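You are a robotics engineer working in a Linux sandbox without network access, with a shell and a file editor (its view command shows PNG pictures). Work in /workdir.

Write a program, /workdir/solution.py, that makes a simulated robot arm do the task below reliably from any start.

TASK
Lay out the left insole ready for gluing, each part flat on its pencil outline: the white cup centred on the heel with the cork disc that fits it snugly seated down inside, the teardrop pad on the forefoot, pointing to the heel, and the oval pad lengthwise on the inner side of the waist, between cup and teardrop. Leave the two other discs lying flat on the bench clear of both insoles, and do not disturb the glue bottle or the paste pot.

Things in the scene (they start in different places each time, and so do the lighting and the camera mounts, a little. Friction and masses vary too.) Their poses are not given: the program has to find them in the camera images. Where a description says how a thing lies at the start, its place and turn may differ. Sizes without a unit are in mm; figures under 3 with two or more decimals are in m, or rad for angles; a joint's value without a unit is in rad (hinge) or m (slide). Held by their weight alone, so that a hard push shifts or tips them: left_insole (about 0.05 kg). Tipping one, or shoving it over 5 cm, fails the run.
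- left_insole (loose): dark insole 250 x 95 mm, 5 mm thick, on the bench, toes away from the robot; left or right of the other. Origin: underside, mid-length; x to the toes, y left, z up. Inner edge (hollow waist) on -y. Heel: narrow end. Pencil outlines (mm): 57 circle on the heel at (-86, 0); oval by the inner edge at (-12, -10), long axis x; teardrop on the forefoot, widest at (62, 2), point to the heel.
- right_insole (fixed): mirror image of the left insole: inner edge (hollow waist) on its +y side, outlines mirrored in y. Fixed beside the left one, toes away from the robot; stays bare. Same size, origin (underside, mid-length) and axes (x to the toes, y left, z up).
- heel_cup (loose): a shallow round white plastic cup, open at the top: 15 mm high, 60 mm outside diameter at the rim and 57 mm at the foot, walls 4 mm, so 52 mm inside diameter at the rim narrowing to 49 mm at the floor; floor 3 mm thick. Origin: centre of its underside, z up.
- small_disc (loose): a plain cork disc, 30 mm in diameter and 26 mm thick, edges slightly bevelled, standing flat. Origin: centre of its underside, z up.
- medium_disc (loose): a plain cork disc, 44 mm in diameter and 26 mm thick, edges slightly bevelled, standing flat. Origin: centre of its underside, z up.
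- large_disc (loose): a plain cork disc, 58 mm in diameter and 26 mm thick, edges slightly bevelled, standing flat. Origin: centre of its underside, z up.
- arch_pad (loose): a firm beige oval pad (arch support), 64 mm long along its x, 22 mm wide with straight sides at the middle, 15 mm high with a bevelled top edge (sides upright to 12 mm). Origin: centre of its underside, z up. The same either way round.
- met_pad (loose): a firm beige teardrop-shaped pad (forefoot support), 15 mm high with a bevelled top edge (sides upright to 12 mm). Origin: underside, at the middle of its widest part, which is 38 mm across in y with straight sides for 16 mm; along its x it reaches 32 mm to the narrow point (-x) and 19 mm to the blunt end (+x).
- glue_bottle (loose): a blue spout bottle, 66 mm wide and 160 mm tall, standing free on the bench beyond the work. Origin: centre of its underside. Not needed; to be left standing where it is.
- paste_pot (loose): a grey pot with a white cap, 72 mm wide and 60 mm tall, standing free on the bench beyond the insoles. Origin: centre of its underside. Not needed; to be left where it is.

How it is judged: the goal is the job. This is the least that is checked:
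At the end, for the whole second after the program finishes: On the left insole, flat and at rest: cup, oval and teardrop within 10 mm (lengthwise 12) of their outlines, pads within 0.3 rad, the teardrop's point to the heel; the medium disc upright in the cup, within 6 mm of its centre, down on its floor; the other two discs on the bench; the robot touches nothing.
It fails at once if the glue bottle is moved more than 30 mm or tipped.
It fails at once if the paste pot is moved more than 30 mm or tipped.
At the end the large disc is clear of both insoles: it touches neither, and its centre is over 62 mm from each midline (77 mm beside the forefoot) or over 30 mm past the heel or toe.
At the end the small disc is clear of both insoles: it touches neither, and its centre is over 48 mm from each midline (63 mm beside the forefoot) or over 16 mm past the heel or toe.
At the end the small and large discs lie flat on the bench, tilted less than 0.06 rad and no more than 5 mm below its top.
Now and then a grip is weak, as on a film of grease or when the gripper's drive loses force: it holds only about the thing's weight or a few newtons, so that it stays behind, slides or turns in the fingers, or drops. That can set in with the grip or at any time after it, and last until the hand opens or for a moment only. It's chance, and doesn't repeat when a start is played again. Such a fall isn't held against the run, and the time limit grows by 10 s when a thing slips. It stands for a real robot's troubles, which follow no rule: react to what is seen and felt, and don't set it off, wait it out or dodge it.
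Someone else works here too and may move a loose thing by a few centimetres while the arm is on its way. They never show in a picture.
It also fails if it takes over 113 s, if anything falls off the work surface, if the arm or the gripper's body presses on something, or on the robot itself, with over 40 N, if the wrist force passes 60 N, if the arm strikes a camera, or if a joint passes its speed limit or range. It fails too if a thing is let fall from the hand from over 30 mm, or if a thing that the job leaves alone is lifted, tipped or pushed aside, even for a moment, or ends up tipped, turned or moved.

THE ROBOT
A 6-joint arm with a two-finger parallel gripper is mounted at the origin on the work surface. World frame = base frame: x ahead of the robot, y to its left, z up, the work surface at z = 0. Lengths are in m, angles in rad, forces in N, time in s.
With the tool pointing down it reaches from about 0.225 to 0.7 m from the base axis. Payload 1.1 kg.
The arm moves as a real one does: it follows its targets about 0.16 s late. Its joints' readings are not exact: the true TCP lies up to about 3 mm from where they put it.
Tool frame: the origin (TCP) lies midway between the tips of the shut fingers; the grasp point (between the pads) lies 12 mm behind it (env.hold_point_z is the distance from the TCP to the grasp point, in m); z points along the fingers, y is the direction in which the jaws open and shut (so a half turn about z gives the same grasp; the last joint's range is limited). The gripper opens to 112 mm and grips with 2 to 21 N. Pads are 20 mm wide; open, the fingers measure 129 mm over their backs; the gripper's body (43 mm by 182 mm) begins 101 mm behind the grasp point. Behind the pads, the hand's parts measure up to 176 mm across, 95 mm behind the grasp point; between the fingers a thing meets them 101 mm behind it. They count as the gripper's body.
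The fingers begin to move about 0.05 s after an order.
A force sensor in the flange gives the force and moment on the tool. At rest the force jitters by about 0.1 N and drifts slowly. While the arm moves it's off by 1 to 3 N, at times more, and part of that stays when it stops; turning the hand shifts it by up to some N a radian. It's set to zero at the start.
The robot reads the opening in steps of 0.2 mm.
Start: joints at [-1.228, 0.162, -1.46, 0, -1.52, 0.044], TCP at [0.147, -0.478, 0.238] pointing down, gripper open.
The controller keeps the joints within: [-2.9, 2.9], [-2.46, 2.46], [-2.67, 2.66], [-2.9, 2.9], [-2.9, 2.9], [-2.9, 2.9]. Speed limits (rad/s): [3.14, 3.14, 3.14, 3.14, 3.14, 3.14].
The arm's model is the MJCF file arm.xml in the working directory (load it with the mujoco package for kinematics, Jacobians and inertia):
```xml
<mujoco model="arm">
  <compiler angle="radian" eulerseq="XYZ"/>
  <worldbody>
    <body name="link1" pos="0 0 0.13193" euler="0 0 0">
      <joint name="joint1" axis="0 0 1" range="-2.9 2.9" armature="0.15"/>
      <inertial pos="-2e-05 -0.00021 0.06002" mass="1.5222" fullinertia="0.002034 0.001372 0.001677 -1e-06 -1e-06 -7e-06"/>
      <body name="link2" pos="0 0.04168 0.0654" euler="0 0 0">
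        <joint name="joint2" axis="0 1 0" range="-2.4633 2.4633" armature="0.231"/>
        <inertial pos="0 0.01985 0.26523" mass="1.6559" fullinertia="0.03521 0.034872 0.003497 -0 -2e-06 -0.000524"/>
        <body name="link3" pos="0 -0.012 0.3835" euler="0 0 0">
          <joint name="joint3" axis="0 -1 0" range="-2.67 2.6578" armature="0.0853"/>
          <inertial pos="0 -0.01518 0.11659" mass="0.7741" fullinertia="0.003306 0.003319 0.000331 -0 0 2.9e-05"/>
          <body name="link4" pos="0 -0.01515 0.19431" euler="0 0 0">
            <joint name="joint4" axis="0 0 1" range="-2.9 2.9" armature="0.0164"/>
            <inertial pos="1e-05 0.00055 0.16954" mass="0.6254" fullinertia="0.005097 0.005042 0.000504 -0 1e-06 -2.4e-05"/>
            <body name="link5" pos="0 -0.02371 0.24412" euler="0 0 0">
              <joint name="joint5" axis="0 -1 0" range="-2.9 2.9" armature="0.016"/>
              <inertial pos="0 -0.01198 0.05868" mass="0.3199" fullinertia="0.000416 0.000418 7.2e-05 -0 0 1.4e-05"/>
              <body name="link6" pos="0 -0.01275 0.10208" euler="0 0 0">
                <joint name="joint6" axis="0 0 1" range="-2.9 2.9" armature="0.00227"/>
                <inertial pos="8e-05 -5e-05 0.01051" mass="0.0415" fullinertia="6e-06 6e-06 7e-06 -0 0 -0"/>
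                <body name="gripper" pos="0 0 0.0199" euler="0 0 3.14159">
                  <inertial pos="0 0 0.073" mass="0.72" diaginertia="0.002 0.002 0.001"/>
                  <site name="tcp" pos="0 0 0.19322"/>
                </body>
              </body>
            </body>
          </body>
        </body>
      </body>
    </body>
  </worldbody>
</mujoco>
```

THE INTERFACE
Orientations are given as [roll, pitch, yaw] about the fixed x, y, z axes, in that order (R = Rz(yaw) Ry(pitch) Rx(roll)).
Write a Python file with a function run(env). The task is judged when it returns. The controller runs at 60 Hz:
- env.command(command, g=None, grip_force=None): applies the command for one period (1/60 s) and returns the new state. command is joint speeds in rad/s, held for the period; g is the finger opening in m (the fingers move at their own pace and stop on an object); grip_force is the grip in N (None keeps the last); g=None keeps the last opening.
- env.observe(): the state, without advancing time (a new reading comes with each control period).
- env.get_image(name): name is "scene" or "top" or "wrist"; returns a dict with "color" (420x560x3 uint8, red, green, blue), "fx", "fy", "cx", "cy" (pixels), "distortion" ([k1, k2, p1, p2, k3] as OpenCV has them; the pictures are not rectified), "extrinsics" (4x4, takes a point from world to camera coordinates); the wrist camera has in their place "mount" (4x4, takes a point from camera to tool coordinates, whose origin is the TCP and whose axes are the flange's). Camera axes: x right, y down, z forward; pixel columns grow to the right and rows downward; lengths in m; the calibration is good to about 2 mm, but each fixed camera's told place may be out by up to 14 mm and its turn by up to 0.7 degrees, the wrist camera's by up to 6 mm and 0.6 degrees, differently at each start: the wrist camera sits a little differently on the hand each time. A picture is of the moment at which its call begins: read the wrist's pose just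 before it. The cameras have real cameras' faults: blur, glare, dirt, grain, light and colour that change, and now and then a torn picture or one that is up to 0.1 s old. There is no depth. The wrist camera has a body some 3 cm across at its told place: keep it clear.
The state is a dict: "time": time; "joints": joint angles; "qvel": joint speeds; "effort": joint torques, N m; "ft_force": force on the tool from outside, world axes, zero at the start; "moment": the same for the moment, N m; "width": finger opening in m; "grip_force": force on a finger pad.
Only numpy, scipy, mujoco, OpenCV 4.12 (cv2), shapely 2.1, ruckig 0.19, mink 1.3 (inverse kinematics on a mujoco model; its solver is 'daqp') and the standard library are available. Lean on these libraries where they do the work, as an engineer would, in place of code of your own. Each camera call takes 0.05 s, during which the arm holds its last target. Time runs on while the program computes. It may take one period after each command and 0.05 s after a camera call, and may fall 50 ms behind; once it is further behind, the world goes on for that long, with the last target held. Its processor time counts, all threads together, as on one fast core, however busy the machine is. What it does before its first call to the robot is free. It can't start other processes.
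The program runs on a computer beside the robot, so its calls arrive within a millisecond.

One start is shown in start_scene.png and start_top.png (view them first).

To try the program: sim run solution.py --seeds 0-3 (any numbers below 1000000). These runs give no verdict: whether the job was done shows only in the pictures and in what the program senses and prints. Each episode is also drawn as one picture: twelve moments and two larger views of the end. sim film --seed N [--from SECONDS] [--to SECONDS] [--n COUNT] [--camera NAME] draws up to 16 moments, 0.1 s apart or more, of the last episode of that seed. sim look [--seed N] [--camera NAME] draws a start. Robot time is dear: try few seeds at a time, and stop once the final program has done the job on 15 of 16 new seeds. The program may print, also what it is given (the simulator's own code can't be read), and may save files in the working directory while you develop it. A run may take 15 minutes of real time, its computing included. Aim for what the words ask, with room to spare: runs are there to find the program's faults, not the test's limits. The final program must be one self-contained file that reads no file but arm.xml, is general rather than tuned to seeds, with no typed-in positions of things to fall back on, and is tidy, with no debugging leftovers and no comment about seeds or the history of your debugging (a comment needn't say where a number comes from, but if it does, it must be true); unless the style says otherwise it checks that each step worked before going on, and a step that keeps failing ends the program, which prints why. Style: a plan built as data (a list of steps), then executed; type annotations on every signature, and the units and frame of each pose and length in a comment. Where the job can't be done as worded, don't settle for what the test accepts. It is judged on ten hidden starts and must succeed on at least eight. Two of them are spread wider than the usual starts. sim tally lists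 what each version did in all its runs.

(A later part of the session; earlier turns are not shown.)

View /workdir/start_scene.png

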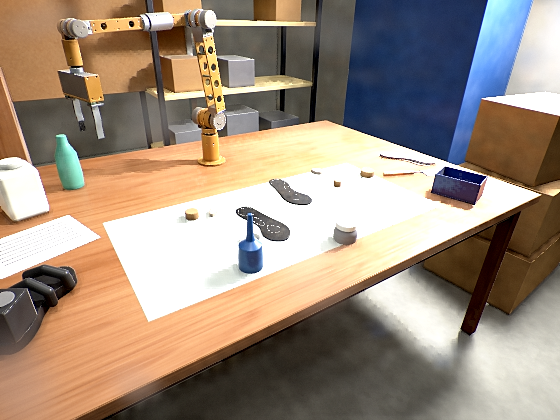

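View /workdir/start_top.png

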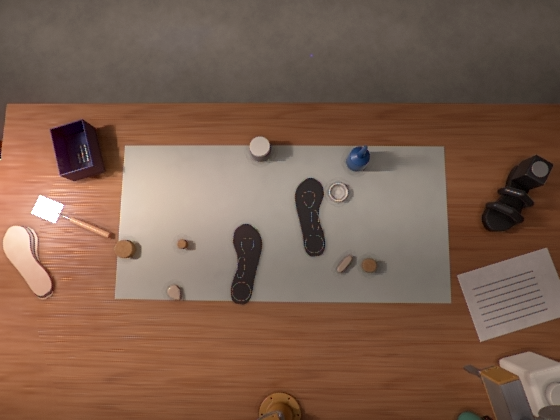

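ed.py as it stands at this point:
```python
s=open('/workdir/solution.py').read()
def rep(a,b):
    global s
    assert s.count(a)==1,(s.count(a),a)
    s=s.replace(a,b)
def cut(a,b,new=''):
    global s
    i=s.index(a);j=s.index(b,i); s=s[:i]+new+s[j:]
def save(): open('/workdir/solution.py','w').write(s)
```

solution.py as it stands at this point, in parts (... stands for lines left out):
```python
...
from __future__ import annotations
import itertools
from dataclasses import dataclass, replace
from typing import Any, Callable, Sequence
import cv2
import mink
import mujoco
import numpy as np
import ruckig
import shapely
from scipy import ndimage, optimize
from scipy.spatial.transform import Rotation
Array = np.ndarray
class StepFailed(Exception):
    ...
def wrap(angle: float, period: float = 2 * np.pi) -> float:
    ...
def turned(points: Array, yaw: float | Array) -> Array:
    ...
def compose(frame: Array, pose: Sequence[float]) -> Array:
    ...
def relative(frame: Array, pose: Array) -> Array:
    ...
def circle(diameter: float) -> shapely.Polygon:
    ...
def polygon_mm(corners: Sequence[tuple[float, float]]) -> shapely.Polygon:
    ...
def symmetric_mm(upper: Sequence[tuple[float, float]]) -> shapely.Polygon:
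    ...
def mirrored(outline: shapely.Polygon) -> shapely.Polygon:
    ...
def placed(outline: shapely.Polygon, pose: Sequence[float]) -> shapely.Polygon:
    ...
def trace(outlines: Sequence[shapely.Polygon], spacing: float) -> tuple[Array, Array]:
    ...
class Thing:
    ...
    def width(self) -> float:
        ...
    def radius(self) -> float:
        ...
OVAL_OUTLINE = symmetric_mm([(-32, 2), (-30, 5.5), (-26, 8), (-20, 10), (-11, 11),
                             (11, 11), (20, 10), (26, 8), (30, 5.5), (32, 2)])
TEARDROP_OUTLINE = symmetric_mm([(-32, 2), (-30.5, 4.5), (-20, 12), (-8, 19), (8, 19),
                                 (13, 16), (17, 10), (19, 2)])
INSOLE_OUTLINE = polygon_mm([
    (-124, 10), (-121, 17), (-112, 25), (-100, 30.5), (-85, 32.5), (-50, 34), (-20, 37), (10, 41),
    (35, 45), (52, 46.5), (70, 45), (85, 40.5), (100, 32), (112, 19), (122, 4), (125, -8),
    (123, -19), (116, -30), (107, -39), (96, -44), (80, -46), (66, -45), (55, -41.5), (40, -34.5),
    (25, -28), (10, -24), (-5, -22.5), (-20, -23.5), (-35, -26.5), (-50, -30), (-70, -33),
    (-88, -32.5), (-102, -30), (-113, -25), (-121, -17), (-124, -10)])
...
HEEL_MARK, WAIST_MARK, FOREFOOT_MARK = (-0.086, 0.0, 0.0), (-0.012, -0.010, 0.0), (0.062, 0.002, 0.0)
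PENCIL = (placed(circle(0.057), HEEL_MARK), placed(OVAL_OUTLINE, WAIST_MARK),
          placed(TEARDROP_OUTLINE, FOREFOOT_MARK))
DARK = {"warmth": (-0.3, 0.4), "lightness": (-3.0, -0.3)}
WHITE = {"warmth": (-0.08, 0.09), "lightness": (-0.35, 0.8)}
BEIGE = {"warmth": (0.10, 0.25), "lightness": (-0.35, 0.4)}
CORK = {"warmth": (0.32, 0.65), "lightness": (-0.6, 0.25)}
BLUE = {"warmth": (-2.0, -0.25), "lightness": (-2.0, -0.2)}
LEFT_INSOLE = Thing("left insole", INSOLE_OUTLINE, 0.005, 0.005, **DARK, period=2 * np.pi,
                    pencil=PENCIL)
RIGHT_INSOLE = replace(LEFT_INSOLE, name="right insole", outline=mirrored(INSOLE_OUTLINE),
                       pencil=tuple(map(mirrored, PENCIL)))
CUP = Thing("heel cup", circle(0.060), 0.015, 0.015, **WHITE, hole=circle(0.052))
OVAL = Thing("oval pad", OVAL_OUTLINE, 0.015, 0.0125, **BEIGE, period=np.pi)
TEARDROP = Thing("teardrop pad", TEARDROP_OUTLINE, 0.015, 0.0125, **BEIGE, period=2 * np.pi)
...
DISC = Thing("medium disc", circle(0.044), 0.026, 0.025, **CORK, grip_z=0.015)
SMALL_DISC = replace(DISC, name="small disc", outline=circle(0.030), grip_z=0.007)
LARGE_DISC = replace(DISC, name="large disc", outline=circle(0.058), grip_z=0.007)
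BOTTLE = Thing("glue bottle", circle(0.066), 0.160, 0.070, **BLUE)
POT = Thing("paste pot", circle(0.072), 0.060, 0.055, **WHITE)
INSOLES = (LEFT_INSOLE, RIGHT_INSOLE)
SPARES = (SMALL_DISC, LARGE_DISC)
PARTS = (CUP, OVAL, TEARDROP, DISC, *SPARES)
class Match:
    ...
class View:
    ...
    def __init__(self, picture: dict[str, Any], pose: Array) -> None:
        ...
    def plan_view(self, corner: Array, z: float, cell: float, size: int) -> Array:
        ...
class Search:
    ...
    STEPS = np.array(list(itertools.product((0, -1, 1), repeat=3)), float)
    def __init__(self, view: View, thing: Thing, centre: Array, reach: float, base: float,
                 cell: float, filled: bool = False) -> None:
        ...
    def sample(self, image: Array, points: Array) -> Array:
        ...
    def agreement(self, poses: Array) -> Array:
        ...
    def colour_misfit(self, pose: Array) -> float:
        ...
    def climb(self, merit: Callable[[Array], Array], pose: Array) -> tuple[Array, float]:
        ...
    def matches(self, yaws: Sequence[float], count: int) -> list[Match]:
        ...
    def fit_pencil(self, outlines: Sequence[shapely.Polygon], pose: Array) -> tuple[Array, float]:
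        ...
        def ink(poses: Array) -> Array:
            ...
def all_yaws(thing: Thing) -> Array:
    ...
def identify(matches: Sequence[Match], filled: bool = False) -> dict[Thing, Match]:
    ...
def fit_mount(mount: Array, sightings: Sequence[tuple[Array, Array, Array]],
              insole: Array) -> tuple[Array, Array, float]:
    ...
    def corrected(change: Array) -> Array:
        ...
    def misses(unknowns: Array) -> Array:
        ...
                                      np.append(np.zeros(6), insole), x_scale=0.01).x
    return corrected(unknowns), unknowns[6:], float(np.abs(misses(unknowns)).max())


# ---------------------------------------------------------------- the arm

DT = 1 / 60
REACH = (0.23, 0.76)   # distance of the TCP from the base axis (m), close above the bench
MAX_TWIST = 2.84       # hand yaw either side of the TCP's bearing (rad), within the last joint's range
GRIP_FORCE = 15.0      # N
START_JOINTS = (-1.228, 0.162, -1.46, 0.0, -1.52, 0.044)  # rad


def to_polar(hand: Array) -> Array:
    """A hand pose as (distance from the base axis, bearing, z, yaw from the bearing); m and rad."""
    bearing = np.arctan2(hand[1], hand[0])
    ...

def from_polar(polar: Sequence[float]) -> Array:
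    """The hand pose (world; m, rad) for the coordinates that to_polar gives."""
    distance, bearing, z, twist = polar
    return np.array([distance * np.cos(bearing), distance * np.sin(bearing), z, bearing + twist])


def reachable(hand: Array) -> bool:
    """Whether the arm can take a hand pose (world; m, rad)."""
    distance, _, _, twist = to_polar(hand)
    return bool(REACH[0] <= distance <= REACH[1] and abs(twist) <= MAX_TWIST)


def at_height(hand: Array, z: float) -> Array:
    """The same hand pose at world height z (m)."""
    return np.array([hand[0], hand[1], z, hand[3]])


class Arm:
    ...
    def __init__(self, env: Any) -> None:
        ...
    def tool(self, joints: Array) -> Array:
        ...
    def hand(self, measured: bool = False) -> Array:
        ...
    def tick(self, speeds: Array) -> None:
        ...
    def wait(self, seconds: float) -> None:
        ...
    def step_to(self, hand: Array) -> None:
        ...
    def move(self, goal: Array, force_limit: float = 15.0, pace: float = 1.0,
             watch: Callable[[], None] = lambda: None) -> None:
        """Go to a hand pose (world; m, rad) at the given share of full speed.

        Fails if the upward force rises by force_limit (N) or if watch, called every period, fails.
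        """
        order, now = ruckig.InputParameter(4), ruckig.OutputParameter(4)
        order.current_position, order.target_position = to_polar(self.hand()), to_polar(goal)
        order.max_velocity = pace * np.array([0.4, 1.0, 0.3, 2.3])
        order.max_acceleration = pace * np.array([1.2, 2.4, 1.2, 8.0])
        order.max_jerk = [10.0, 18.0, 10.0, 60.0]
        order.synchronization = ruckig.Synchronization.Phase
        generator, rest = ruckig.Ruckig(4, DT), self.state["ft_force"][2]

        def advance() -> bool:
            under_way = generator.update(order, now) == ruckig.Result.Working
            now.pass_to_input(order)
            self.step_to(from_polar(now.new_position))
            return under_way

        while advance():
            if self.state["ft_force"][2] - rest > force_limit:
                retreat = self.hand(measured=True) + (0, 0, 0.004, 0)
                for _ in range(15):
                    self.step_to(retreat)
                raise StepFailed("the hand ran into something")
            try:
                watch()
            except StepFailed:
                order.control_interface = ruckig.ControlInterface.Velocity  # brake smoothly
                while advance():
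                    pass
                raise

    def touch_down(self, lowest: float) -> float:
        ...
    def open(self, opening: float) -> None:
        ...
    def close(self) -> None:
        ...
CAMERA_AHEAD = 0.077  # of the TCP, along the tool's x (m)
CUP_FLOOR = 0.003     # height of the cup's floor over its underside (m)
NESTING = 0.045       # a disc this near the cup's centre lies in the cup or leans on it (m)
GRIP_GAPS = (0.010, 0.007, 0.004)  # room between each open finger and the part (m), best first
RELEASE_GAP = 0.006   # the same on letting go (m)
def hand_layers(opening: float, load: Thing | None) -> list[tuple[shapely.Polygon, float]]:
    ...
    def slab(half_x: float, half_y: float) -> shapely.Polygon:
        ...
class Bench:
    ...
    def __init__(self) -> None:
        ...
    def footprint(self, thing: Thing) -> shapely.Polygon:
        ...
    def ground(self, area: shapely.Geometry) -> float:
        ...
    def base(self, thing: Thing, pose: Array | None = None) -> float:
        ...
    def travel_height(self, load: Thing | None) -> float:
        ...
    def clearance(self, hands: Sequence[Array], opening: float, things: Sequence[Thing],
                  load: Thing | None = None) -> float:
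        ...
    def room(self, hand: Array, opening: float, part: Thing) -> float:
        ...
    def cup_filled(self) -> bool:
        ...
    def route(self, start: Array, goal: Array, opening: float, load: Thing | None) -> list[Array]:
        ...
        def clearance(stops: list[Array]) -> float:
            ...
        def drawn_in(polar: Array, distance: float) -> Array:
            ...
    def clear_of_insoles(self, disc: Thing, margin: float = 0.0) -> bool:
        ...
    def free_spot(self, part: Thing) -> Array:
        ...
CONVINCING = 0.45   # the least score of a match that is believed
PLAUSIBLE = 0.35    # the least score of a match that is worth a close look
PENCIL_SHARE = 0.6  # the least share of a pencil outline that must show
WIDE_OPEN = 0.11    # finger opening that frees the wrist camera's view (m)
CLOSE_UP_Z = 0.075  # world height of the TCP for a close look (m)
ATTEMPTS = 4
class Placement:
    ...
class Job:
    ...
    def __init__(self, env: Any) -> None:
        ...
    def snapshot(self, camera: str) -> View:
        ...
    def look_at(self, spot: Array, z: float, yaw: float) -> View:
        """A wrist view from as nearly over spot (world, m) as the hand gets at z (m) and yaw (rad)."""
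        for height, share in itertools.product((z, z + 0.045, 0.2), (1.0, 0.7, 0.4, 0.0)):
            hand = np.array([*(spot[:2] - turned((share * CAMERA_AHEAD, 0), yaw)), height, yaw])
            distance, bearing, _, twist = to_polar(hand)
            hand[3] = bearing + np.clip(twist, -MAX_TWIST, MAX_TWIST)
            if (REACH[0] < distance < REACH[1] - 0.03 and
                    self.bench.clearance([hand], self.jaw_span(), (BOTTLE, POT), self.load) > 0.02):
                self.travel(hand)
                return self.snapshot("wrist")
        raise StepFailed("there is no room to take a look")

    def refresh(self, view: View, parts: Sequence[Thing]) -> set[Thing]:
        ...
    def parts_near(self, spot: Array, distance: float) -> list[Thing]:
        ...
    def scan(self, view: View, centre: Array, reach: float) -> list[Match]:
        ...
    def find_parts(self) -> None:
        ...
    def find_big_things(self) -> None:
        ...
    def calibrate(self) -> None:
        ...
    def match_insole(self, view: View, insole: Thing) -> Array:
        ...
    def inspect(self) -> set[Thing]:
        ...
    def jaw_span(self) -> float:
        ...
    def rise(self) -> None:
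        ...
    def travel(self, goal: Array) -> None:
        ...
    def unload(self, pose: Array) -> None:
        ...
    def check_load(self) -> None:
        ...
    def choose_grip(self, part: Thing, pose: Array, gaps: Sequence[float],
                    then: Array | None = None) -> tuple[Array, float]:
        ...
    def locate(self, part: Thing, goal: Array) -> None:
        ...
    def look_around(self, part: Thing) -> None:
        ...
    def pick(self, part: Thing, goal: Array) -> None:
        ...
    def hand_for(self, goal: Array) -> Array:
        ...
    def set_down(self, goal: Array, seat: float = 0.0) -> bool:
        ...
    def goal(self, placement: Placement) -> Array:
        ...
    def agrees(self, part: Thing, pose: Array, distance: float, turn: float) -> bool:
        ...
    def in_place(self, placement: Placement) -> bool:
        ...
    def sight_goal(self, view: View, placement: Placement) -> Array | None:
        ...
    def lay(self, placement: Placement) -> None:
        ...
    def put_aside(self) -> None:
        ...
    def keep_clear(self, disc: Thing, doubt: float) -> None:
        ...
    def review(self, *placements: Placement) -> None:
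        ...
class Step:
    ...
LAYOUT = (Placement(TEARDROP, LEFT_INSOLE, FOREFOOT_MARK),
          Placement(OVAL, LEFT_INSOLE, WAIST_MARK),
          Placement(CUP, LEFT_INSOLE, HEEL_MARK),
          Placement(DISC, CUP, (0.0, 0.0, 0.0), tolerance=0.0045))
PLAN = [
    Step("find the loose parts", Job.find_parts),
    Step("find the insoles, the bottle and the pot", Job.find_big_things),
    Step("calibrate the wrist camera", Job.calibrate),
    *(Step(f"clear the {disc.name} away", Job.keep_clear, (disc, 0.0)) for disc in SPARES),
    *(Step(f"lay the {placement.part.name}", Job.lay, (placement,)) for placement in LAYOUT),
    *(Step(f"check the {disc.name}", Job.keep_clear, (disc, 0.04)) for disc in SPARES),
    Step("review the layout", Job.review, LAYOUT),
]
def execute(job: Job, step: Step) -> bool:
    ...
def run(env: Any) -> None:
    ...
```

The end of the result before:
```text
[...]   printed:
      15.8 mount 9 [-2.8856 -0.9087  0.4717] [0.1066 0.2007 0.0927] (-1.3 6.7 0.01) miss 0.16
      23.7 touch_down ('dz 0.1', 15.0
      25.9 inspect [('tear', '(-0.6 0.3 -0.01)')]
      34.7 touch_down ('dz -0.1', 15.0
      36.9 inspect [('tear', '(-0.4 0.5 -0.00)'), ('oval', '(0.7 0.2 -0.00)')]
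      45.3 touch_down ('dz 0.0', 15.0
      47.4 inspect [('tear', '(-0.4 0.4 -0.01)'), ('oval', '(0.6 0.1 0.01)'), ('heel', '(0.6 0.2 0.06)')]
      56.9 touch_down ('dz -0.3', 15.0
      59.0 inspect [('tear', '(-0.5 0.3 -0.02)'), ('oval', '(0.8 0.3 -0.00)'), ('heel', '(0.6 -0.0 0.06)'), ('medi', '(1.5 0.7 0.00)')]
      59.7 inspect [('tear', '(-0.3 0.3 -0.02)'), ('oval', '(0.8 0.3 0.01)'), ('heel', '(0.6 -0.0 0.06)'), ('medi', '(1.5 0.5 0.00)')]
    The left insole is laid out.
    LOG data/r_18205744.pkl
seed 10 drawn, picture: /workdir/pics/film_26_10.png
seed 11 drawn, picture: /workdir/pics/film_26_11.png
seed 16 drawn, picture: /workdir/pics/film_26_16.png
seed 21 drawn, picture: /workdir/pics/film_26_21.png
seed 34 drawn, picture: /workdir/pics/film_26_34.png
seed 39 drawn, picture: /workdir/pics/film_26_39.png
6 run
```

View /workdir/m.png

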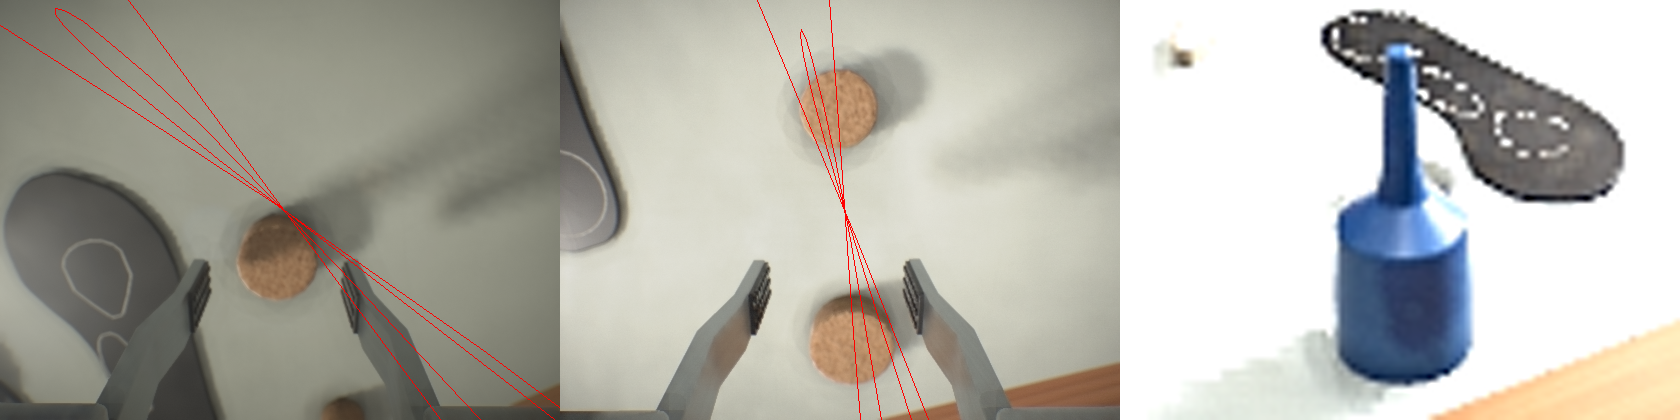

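```bash
cd /workdir; python -c "
import numpy as np,glob
from scipy import ndimage
np.set_printoptions(precision=1,suppress=True,linewidth=200)
F=np.load('data/r_18136266.npy'); m=(F[:,0]>34.3)&(F[:,0]<35.9); print(F[m][:,3]); print(F[(F[:,0]>31)&(F[:,0]<35.5)][::10,5])
for f in glob.glob('data/r_*.npy'):
  F=np.load(f); r=F[:,3]-ndimage.median_filter(F[:,3],7); i=np.abs(r)>1.6; print(f,np.c_[F[i,0],r[i]].round(1).tolist(), 'weak',F[(F[:,12]>0)&(F[:,5]<12),0][::20])
"; grep -o "[a-z]*:0\.[0-9]*" o.txt | sort | awk -F: '{a[$1]=a[$1]" "$2} END{for(k in a)print k,substr(a[k],1,60)}'
```

```text
[ 0.9  1.8  0.9  0.8  0.2  0.8  0.4  0.7  0.   0.9  0.5  1.   0.6  0.6  0.8  0.5  0.4  0.4  0.   0.2  0.3  0.3  0.8  0.6  1.  -0.4  0.2  0.4 -0.2 -0.   0.4  0.7  0.7  0.3  0.  -0.  -0.   0.5  0.
 -0.1  0.6  0.5  0.1  0.3  0.4  0.6  0.4  0.7  0.6  0.2  0.4  0.5  0.6  0.7  0.7  0.5  0.7  1.   1.5  1.6  1.5  2.2  3.5  4.1  4.7  5.   4.4  4.8  2.2  0.6  0.4 -0.4  0.3  0.9  1.1  0.4 -0.1  0.2
  0.4  1.   0.4  0.3  0.3  0.4  1.   0.8  0.7  0.3 -0.1  0.3  0.7  0.8  0.2  0.1  0.2]
[ 0.   0.   0.  15.1 15.  15.  15.  15.  15.  15.  15.  15.  15.  15.  15.  14.9 14.8 14.8 14.8 14.8 14.8 14.8 14.8 14.8 14.8 14.9]
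data/r_18141573.npy [[0.6, -1.7], [0.6, 1.7], [2.7, -1.7], [2.8, -1.9], [3.0, 1.6], [4.8, 1.7], [4.9, -1.8], [4.9, 1.8], [7.1, 1.6], [9.2, 1.6], [12.1, -1.7], [15.1, 1.8], [26.1, 2.0], [26.4, -2.1], [29.1, 3.6], [32.2, -1.8], [36.7, -1.7], [51.2, 1.8], [63.3, -1.8]] weak [20.9 21.2]
data/r_18205744.npy [[4.7, -1.6], [5.0, -2.5], [11.6, -1.6], [23.7, 2.5], [37.9, 1.8], [48.4, -1.7], [53.1, -1.6]] weak []
data/r_17774802.npy [[0.8, 1.7], [7.2, 1.7], [9.0, -1.8], [9.0, 1.8], [11.1, -1.9], [11.9, -2.2], [11.9, 1.7], [13.4, 1.7], [21.5, 1.6], [21.9, -1.9], [21.9, 1.9], [28.2, -1.6], [49.1, -1.8], [53.7, 1.7], [57.2, 3.6]] weak []
data/r_17783753.npy [[2.7, 1.7], [4.8, -1.8], [7.1, -1.9], [11.2, 1.7], [11.2, 1.6], [11.4, -2.7], [17.2, 2.0], [26.2, -1.8], [32.3, -1.6], [32.4, -1.7], [40.1, 3.7], [43.5, -1.8], [54.4, -2.1], [54.4, -2.0], [58.7, -1.7]] weak [20.5 20.9]
data/r_18132215.npy [[5.0, 1.8], [5.0, 2.6], [16.8, 1.8], [22.7, 1.6], [22.8, 2.5], [22.9, -1.7], [29.4, 1.8], [29.6, 1.8], [34.4, 2.0], [34.6, -1.6], [34.6, -2.1], [37.3, 4.4], [40.5, 1.6], [40.8, 2.4], [47.7, 3.0], [51.0, -2.0], [59.2, -1.6]] weak []
data/r_18130909.npy [[11.8, 1.8], [28.6, 2.0], [28.8, 1.7], [33.2, 2.0], [39.4, -1.9], [44.1, -1.7], [54.4, 2.1]] weak []
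data/r_17776612.npy [[5.3, -2.2], [11.6, 2.1], [11.7, -2.0], [21.7, 1.8], [32.8, -2.2], [39.0, -1.9], [57.9, 3.7]] weak []
data/r_18136266.npy [[11.6, 1.7], [21.8, -1.8], [22.2, 2.0], [22.3, -1.9], [26.6, 2.1], [36.7, 1.8], [48.5, 1.6], [53.5, 1.6], [53.8, -2.6], [57.3, 2.5]] weak [33.4]
data/r_18202144.npy [[0.7, -1.8], [4.9, 1.6], [6.9, -1.6], [7.1, 1.7], [22.3, -1.6], [38.9, -1.7], [39.2, -2.0], [39.4, -2.3], [45.0, -1.7], [57.5, -1.8]] weak []
data/r_17784325.npy [[0.8, -2.2], [0.8, 1.6], [0.8, 1.8], [5.3, 2.0], [5.3, -1.7], [12.2, -1.8], [13.9, -1.7], [17.2, 1.9], [17.4, -1.6], [26.3, 1.8], [32.6, -1.6], [40.0, 3.5], [43.2, 1.8], [43.5, 1.6], [48.2, -1.7], [62.2, 3.3]] weak [21.  21.3]
sma  0.85
lef  0.77 0.78 0.79 0.80 0.80 0.80 0.80 0.81 0.81 0.81 0.81 0.82
ova  0.76 0.77 0.77 0.77 0.79 0.79 0.79 0.79 0.79 0.80 0.80 0.80
med  0.80 0.80 0.82 0.83 0.83 0.83 0.83 0.84 0.84 0.85 0.85 0.85
hee  0.65 0.70 0.72 0.75 0.81 0.81 0.84 0.85 0.85 0.85 0.86 0.86
lar  0.65
tea  0.76 0.76 0.77 0.77 0.78 0.78 0.79 0.80 0.81 0.81 0.81 0.81
```

```bash
cd /workdir; python - <<'E'
from ed import *
cut("REACH = (0.23","GRIP_FORCE =",'''MAX_TWIST = 2.77       # hand yaw either side of the TCP's bearing (rad), for the last joint's range
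''')
cut("def reachable","def at_height",'''def within_reach(hand: Array) -> Array:
    """The hand pose (world; m, rad) nearest to the given one that the arm can take."""
    distance, bearing, z, twist = to_polar(hand)
    span, rise = 0.795, z + 0.118  # shoulder to wrist with the elbow still bent, and its height (m)
    return from_polar([np.clip(distance, 0.23, np.sqrt(span ** 2 - rise ** 2)), bearing, z,
                       np.clip(twist, -MAX_TWIST, MAX_TWIST)])


def reachable(hand: Array) -> bool:
    """Whether the arm can take a hand pose (world; m, rad)."""
    return np.allclose(to_polar(hand), to_polar(within_reach(hand)))


''')
rep("order.current_position, order.target_position = to_polar(self.hand()), to_polar(goal)","order.current_position = to_polar(self.hand())\n        order.target_position = to_polar(within_reach(goal))")
cut("            hand = np.array([*(spot[:2] - turned((share","                self.travel(hand)",'''            behind = spot[:2] - turned((share * CAMERA_AHEAD, 0), yaw)
            hand = within_reach(np.array([*behind, height, yaw]))
            if self.bench.clearance([hand], self.jaw_span(), (BOTTLE, POT), self.load) > 0.02:
''')
save()
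E
cat solution.py dbg_tail.py > dev.py
cat dev.py > injA.py; cat >> injA.py <<'E'
# drop every part once in mid-carry, from a low height
_done=set(); _cl=Job.check_load
def _c(self):
    p=self.load
    if p and p not in _done and np.linalg.norm(self.arm.hand(True)[:2]-self.bench.poses[p][:2])>0.10:
        _done.add(p); self.arm.opening=p.width+.004; self._t=self.arm.state['time']; print(_now(),'DROP',p.name)
    if p and self.arm.opening>0 and self.arm.state['time']>self._t+.15: self.arm.opening=0.
    _cl(self)
Job.check_load=_c
_th=Bench.travel_height
Bench.travel_height=lambda s,l: l.grip_z+.028 if l and l not in _done else _th(s,l)
E
cat dev.py > injB.py; cat >> injB.py <<'E'
# cup laid 8 mm off (review must move the filled cup); small disc treated as too near once
PLAN[7]=Step('lay cup off',Job.lay,(Placement(CUP,LEFT_INSOLE,(-0.080,0.006,0.)),))
_co=Bench.clear_of_insoles; _n=[0]
def _k(s,d,m=0.):
    _n[0]+=1
    return False if _n[0]<=2 else _co(s,d,m)
Bench.clear_of_insoles=_k
E
sim run injA.py --seeds 12 > a.txt; sim run injB.py --seeds 28 > b.txt; cat a.txt b.txt | grep -v 'sight_goal\|close' | cut -c1-200 | sed 's/15.0, \[.*$//'
```

```text
seed 12: ran (106.07 s, 5.35 s of it while the program computed)
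  peaks (forces smoothed over 0.04 s; joint_speed as a share of its limit): {'wrist_N': 7.94, 'joint_speed': 0.75}
  printed:
      15.6 mount 9 [-2.324   0.8342  4.1824] [-0.1699  0.0712 -0.0832] (0.0 -5.3 0.01) miss 0.16
      17.5 refresh ('tea:0.81', ['(472.7 478.9 0.74)'])
      18.7 refresh ('tea:0.78', ['(472.8 478.3 0.72)'])
      21.2 DROP teardrop pad
    Could not lay the teardrop pad at 22 s: the teardrop pad slipped out of the hand.
      23.6 refresh ('tea:0.06', ['(602.5 174.5 0.25)'])
      26.7 refresh ('hee:0.84 tea:0.84 lar:-0.63', ['(522.5 339.7 0.00)', '(591.7 272.4 0.33)', '(643.2 314.8 0.00)'])
      27.9 refresh ('tea:0.80', ['(591.3 272.1 0.31)'])
      33.5 touch_down ('dz -0.0', 
      35.7 refresh ('lef:0.76 ova:-0.68 tea:0.90', ['(520.1 -145.8 1.09)', '(663.1 -67.6 6.16)'])
      35.7 inspect [('tear', '(-0.4 0.4 -0.01)')]
      37.1 refresh ('ova:0.79 med:-0.65 sma:-1.00', ['(517.8 -148.1 1.08)', '(566.2 -229.8 0.00)', '(472.8 -263.7 0.00)'])
      38.2 refresh ('ova:0.78', ['(517.5 -148.2 1.08)'])
      42.5 DROP oval pad
    Could not lay the oval pad at 43 s: the oval pad slipped out of the hand.
      44.3 refresh ('ova:0.91 tea:0.37', ['(590.0 -67.4 3.02)', '(663.1 -67.6 6.16)'])
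      45.5 refresh ('ova:0.89', ['(590.6 -67.8 3.03)'])
      50.6 touch_down ('dz -0.0', 
      52.8 refresh ('lef:0.78 ova:0.91 tea:0.91', ['(588.8 -71.3 3.03)', '(662.8 -67.6 6.15)'])
      52.8 inspect [('tear', '(-0.7 0.3 -0.02)'), ('oval', '(0.2 0.4 -3.14)')]
      54.8 refresh ('hee:0.85 lar:0.04', ['(522.5 340.2 0.00)', '(643.2 314.8 0.00)'])
      56.0 refresh ('hee:0.84', ['(523.0 340.2 0.00)'])
      58.5 DROP heel cup
    Could not lay the heel cup at 59 s: the heel cup slipped out of the hand.
      60.5 refresh ('hee:0.13', ['(495.4 35.4 0.22)'])
      63.5 refresh ('hee:0.88', ['(528.2 109.4 0.00)'])
      64.7 refresh ('hee:0.85', ['(528.7 109.4 0.00)'])
    Could not lay the heel cup at 67 s: the heel cup slipped out of the hand.
      67.6 refresh ('hee:0.88', ['(527.2 109.8 0.00)'])
      68.7 refresh ('hee:0.85', ['(527.7 109.8 0.00)'])
      74.0 touch_down ('dz -0.0', 
      76.1 refresh ('lef:0.78 hee:0.87 ova:0.91 tea:0.91', ['(516.1 -53.3 0.00)', '(588.8 -71.3 3.03)', '(662.8 -67.7 6.16)'])
      76.1 inspect [('tear', '(-0.8 0.2 -0.01)'), ('oval', '(0.1 0.3 -3.14)'), ('heel', '(-0.1 0.2 0.11)')]
      78.0 refresh ('med:0.90 sma:0.71', ['(564.4 -231.3 0.00)', '(470.3 -266.0 0.00)'])
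      79.1 refresh ('med:0.85', ['(564.9 -231.5 0.00)'])
      81.4 DROP medium disc
      82.1 refresh ('hee:0.87', ['(518.1 -46.6 0.00)'])
    Could not lay the medium disc at 83 s: the medium disc slipped out of the hand.
      83.6 refresh ('hee:-0.89 med:0.90', ['(518.1 -46.6 0.00)', '(463.1 -79.8 0.00)'])
      84.8 refresh ('med:0.84', ['(463.4 -79.8 0.00)'])
      87.5 refresh ('hee:0.87', ['(518.1 -46.8 0.00)'])
      90.4 touch_down ('dz -0.6', 
      92.5 refresh ('lef:0.73 hee:0.87 ova:0.91 tea:0.91 med:0.87', ['(517.4 -47.1 0.00)', '(588.7 -71.4 -0.12)', '(662.7 -67.7 6.15)', '(519.9 -46.6 0.00)'])
      92.5 inspect [('tear', '(-0.8 0.2 -0.02)'), ('oval', '(0.1 0.3 -0.01)'), ('heel', '(0.5 6.5 0.11)'), ('medi', '(2.5 0.5 0.00)')]
      93.2 refresh ('lef:0.74 hee:0.87 ova:0.91 tea:0.91 med:0.87', ['(517.4 -47.1 0.00)', '(588.6 -71.2 3.03)', '(662.9 -67.6 6.15)', '(519.9 -46.6 0.00)'])
      93.2 inspect [('tear', '(-0.6 0.4 -0.02)'), ('oval', '(-0.0 0.4 -3.14)'), ('heel', '(0.5 6.5 0.11)'), ('medi', '(2.5 0.5 0.00)')]
      95.1 refresh ('hee:0.85 ova:-0.59 med:0.90', ['(518.1 -46.6 0.00)', '(588.6 -71.2 3.03)', '(519.6 -46.1 0.00)'])
      96.3 refresh ('hee:0.81', ['(517.6 -47.3 0.00)'])
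     101.5 touch_down ('dz -0.0', 
     103.7 refresh ('lef:0.79 hee:0.89 ova:0.91 tea:0.91 med:0.87', ['(515.4 -53.6 0.00)', '(588.6 -71.3 3.03)', '(662.8 -67.6 6.15)', '(518.1 -52.8 0.00)'])
     103.7 inspect [('tear', '(-0.7 0.3 -0.02)'), ('oval', '(-0.1 0.4 -3.14)'), ('heel', '(-0.8 -0.2 0.11)'), ('medi', '(2.8 0.8 0.00)')]
    Could not review the layout at 104 s: the heel cup had to be laid again.
     104.4 refresh ('lef:0.77 hee:0.89 ova:0.91 tea:0.91 med:0.87', ['(515.4 -53.6 0.00)', '(588.8 -71.3 3.02)', '(662.8 -67.7 6.15)', '(518.1 -52.8 0.00)'])
     104.4 inspect [('tear', '(-0.8 0.2 -0.02)'), ('oval', '(0.1 0.3 3.13)'), ('heel', '(-0.8 -0.2 0.11)'), ('medi', '(2.8 0.8 0.00)')]
    The left insole is laid out.
    LOG data/r_18414928.pkl
seed 12 drawn, picture: /workdir/pics/film_27_12.png
1 run
seed 28: ran (93.23 s, 4.45 s of it while the program computed)
  peaks (forces smoothed over 0.04 s; joint_speed as a share of its limit): {'wrist_N': 3.76, 'joint_speed': 0.78}
  printed:
      16.1 mount 9 [-2.2815  3.6561 -1.1551] [ 0.1483 -0.4056  0.2304] (5.3 -9.8 -0.01) miss 0.13
      17.8 refresh ('sma:0.75', ['(553.8 -389.5 0.00)'])
      18.5 refresh ('sma:0.77', ['(553.8 -389.5 0.00)'])
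      19.7 refresh ('sma:0.60', ['(554.0 -389.5 0.00)'])
      23.9 touch_down ('dz -6.1', 3.6, [0.6, 0.9, 0.3, 1.0, 0.5, 0.3, 1.6, 1.3, 1.2, 1.1, 0.8, 0.8, 1.4, 1.6, 1.4, 0.8, 1.5, 0.9, 1.4, 1.1])
      25.9 refresh ('sma:0.75', ['(536.6 -352.9 0.00)'])
      28.0 refresh ('hee:0.81 tea:0.73', ['(575.9 225.8 0.00)', '(488.3 153.4 5.22)'])
      29.2 refresh ('tea:0.47', ['(487.7 153.6 5.21)'])
      34.7 touch_down ('dz 0.3', 
      36.8 refresh ('lef:0.68 tea:0.83', ['(711.3 62.5 -0.16)'])
      36.8 inspect [('tear', '(-0.3 0.5 0.00)')]
      38.6 refresh ('ova:0.75', ['(363.7 -270.1 2.41)'])
      39.7 refresh ('ova:0.62', ['(363.8 -270.2 2.40)'])
    Could not lay the oval pad at 42 s: the oval pad slipped out of the hand.
      42.7 refresh ('ova:0.74', ['(362.3 -270.1 2.41)'])
      43.8 refresh ('ova:0.61', ['(362.3 -269.9 2.41)'])
      49.6 touch_down ('dz 0.2', 
      51.8 refresh ('lef:0.65 ova:0.83 tea:0.83', ['(636.8 62.6 2.98)', '(711.3 62.7 6.13)'])
      51.8 inspect [('tear', '(-0.4 0.7 0.01)'), ('oval', '(0.1 0.5 3.14)')]
      53.4 refresh ('hee:0.78', ['(576.2 226.0 0.00)'])
      54.6 refresh ('hee:0.72', ['(576.4 226.5 0.00)'])
      59.8 touch_down ('dz -0.1', 
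      61.8 refresh ('lef:0.55 hee:0.85 ova:0.69 tea:0.76', ['(572.5 89.8 0.00)', '(636.7 62.6 2.98)', '(711.2 62.6 6.13)'])
      61.8 inspect [('tear', '(-6.9 4.0 0.08)'), ('oval', '(-5.3 -1.7 -3.07)'), ('heel', '(-0.1 -0.6 0.24)')]
    Could not lay cup off at 62 s: the heel cup does not lie in its place.
      63.5 refresh ('hee:0.82 ova:0.14', ['(572.3 90.0 0.00)', '(636.7 62.6 2.98)'])
      64.7 refresh ('hee:0.83', ['(572.5 90.0 0.00)'])
      69.7 touch_down ('dz -0.0', 
      71.8 refresh ('lef:0.55 hee:0.84 ova:0.82 tea:0.81', ['(572.5 89.0 0.00)', '(636.6 62.7 2.98)', '(711.4 62.6 6.11)'])
      71.8 inspect [('tear', '(-6.7 4.0 0.07)'), ('oval', '(-5.4 -1.6 -3.07)'), ('heel', '(0.1 -1.3 0.24)')]
    Could not lay cup off at 72 s: the heel cup does not lie in its place.
      73.4 refresh ('hee:0.82 ova:0.15', ['(572.2 89.5 0.00)', '(636.6 62.7 2.98)'])
      74.6 refresh ('hee:0.84', ['(572.5 89.2 0.00)'])
      79.5 touch_down ('dz -0.0', 
      81.6 refresh ('lef:0.56 hee:0.84 ova:0.82 tea:0.82', ['(572.2 89.0 0.00)', '(636.8 62.7 2.98)', '(711.3 62.5 6.12)'])
      81.6 inspect [('tear', '(-6.8 4.0 0.07)'), ('oval', '(-5.2 -1.6 -3.07)'), ('heel', '(-0.2 -1.4 0.24)')]
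    Could not lay cup off at 82 s: the heel cup does not lie in its place.
      83.3 refresh ('hee:0.82 ova:0.23', ['(572.0 89.5 0.00)', '(636.8 62.7 2.98)'])
      84.5 refresh ('hee:0.84', ['(572.2 89.2 0.00)'])
      89.5 touch_down ('dz -0.0', 
      91.6 refresh ('lef:0.55 hee:0.85 ova:0.82 tea:0.79', ['(572.7 89.2 0.00)', '(636.8 62.6 2.97)', '(711.3 62.4 6.12)'])
      91.6 inspect [('tear', '(-6.8 3.9 0.07)'), ('oval', '(-5.3 -1.6 -3.07)'), ('heel', '(0.2 -1.0 0.24)')]
    Could not lay cup off at 92 s: the heel cup does not lie in its place.
    Giving up: 4 attempts to lay cup off failed, for the reasons above.
    LOG data/r_18542216.pkl
seed 28 drawn, picture: /workdir/pics/film_28_28.png
1 run
```

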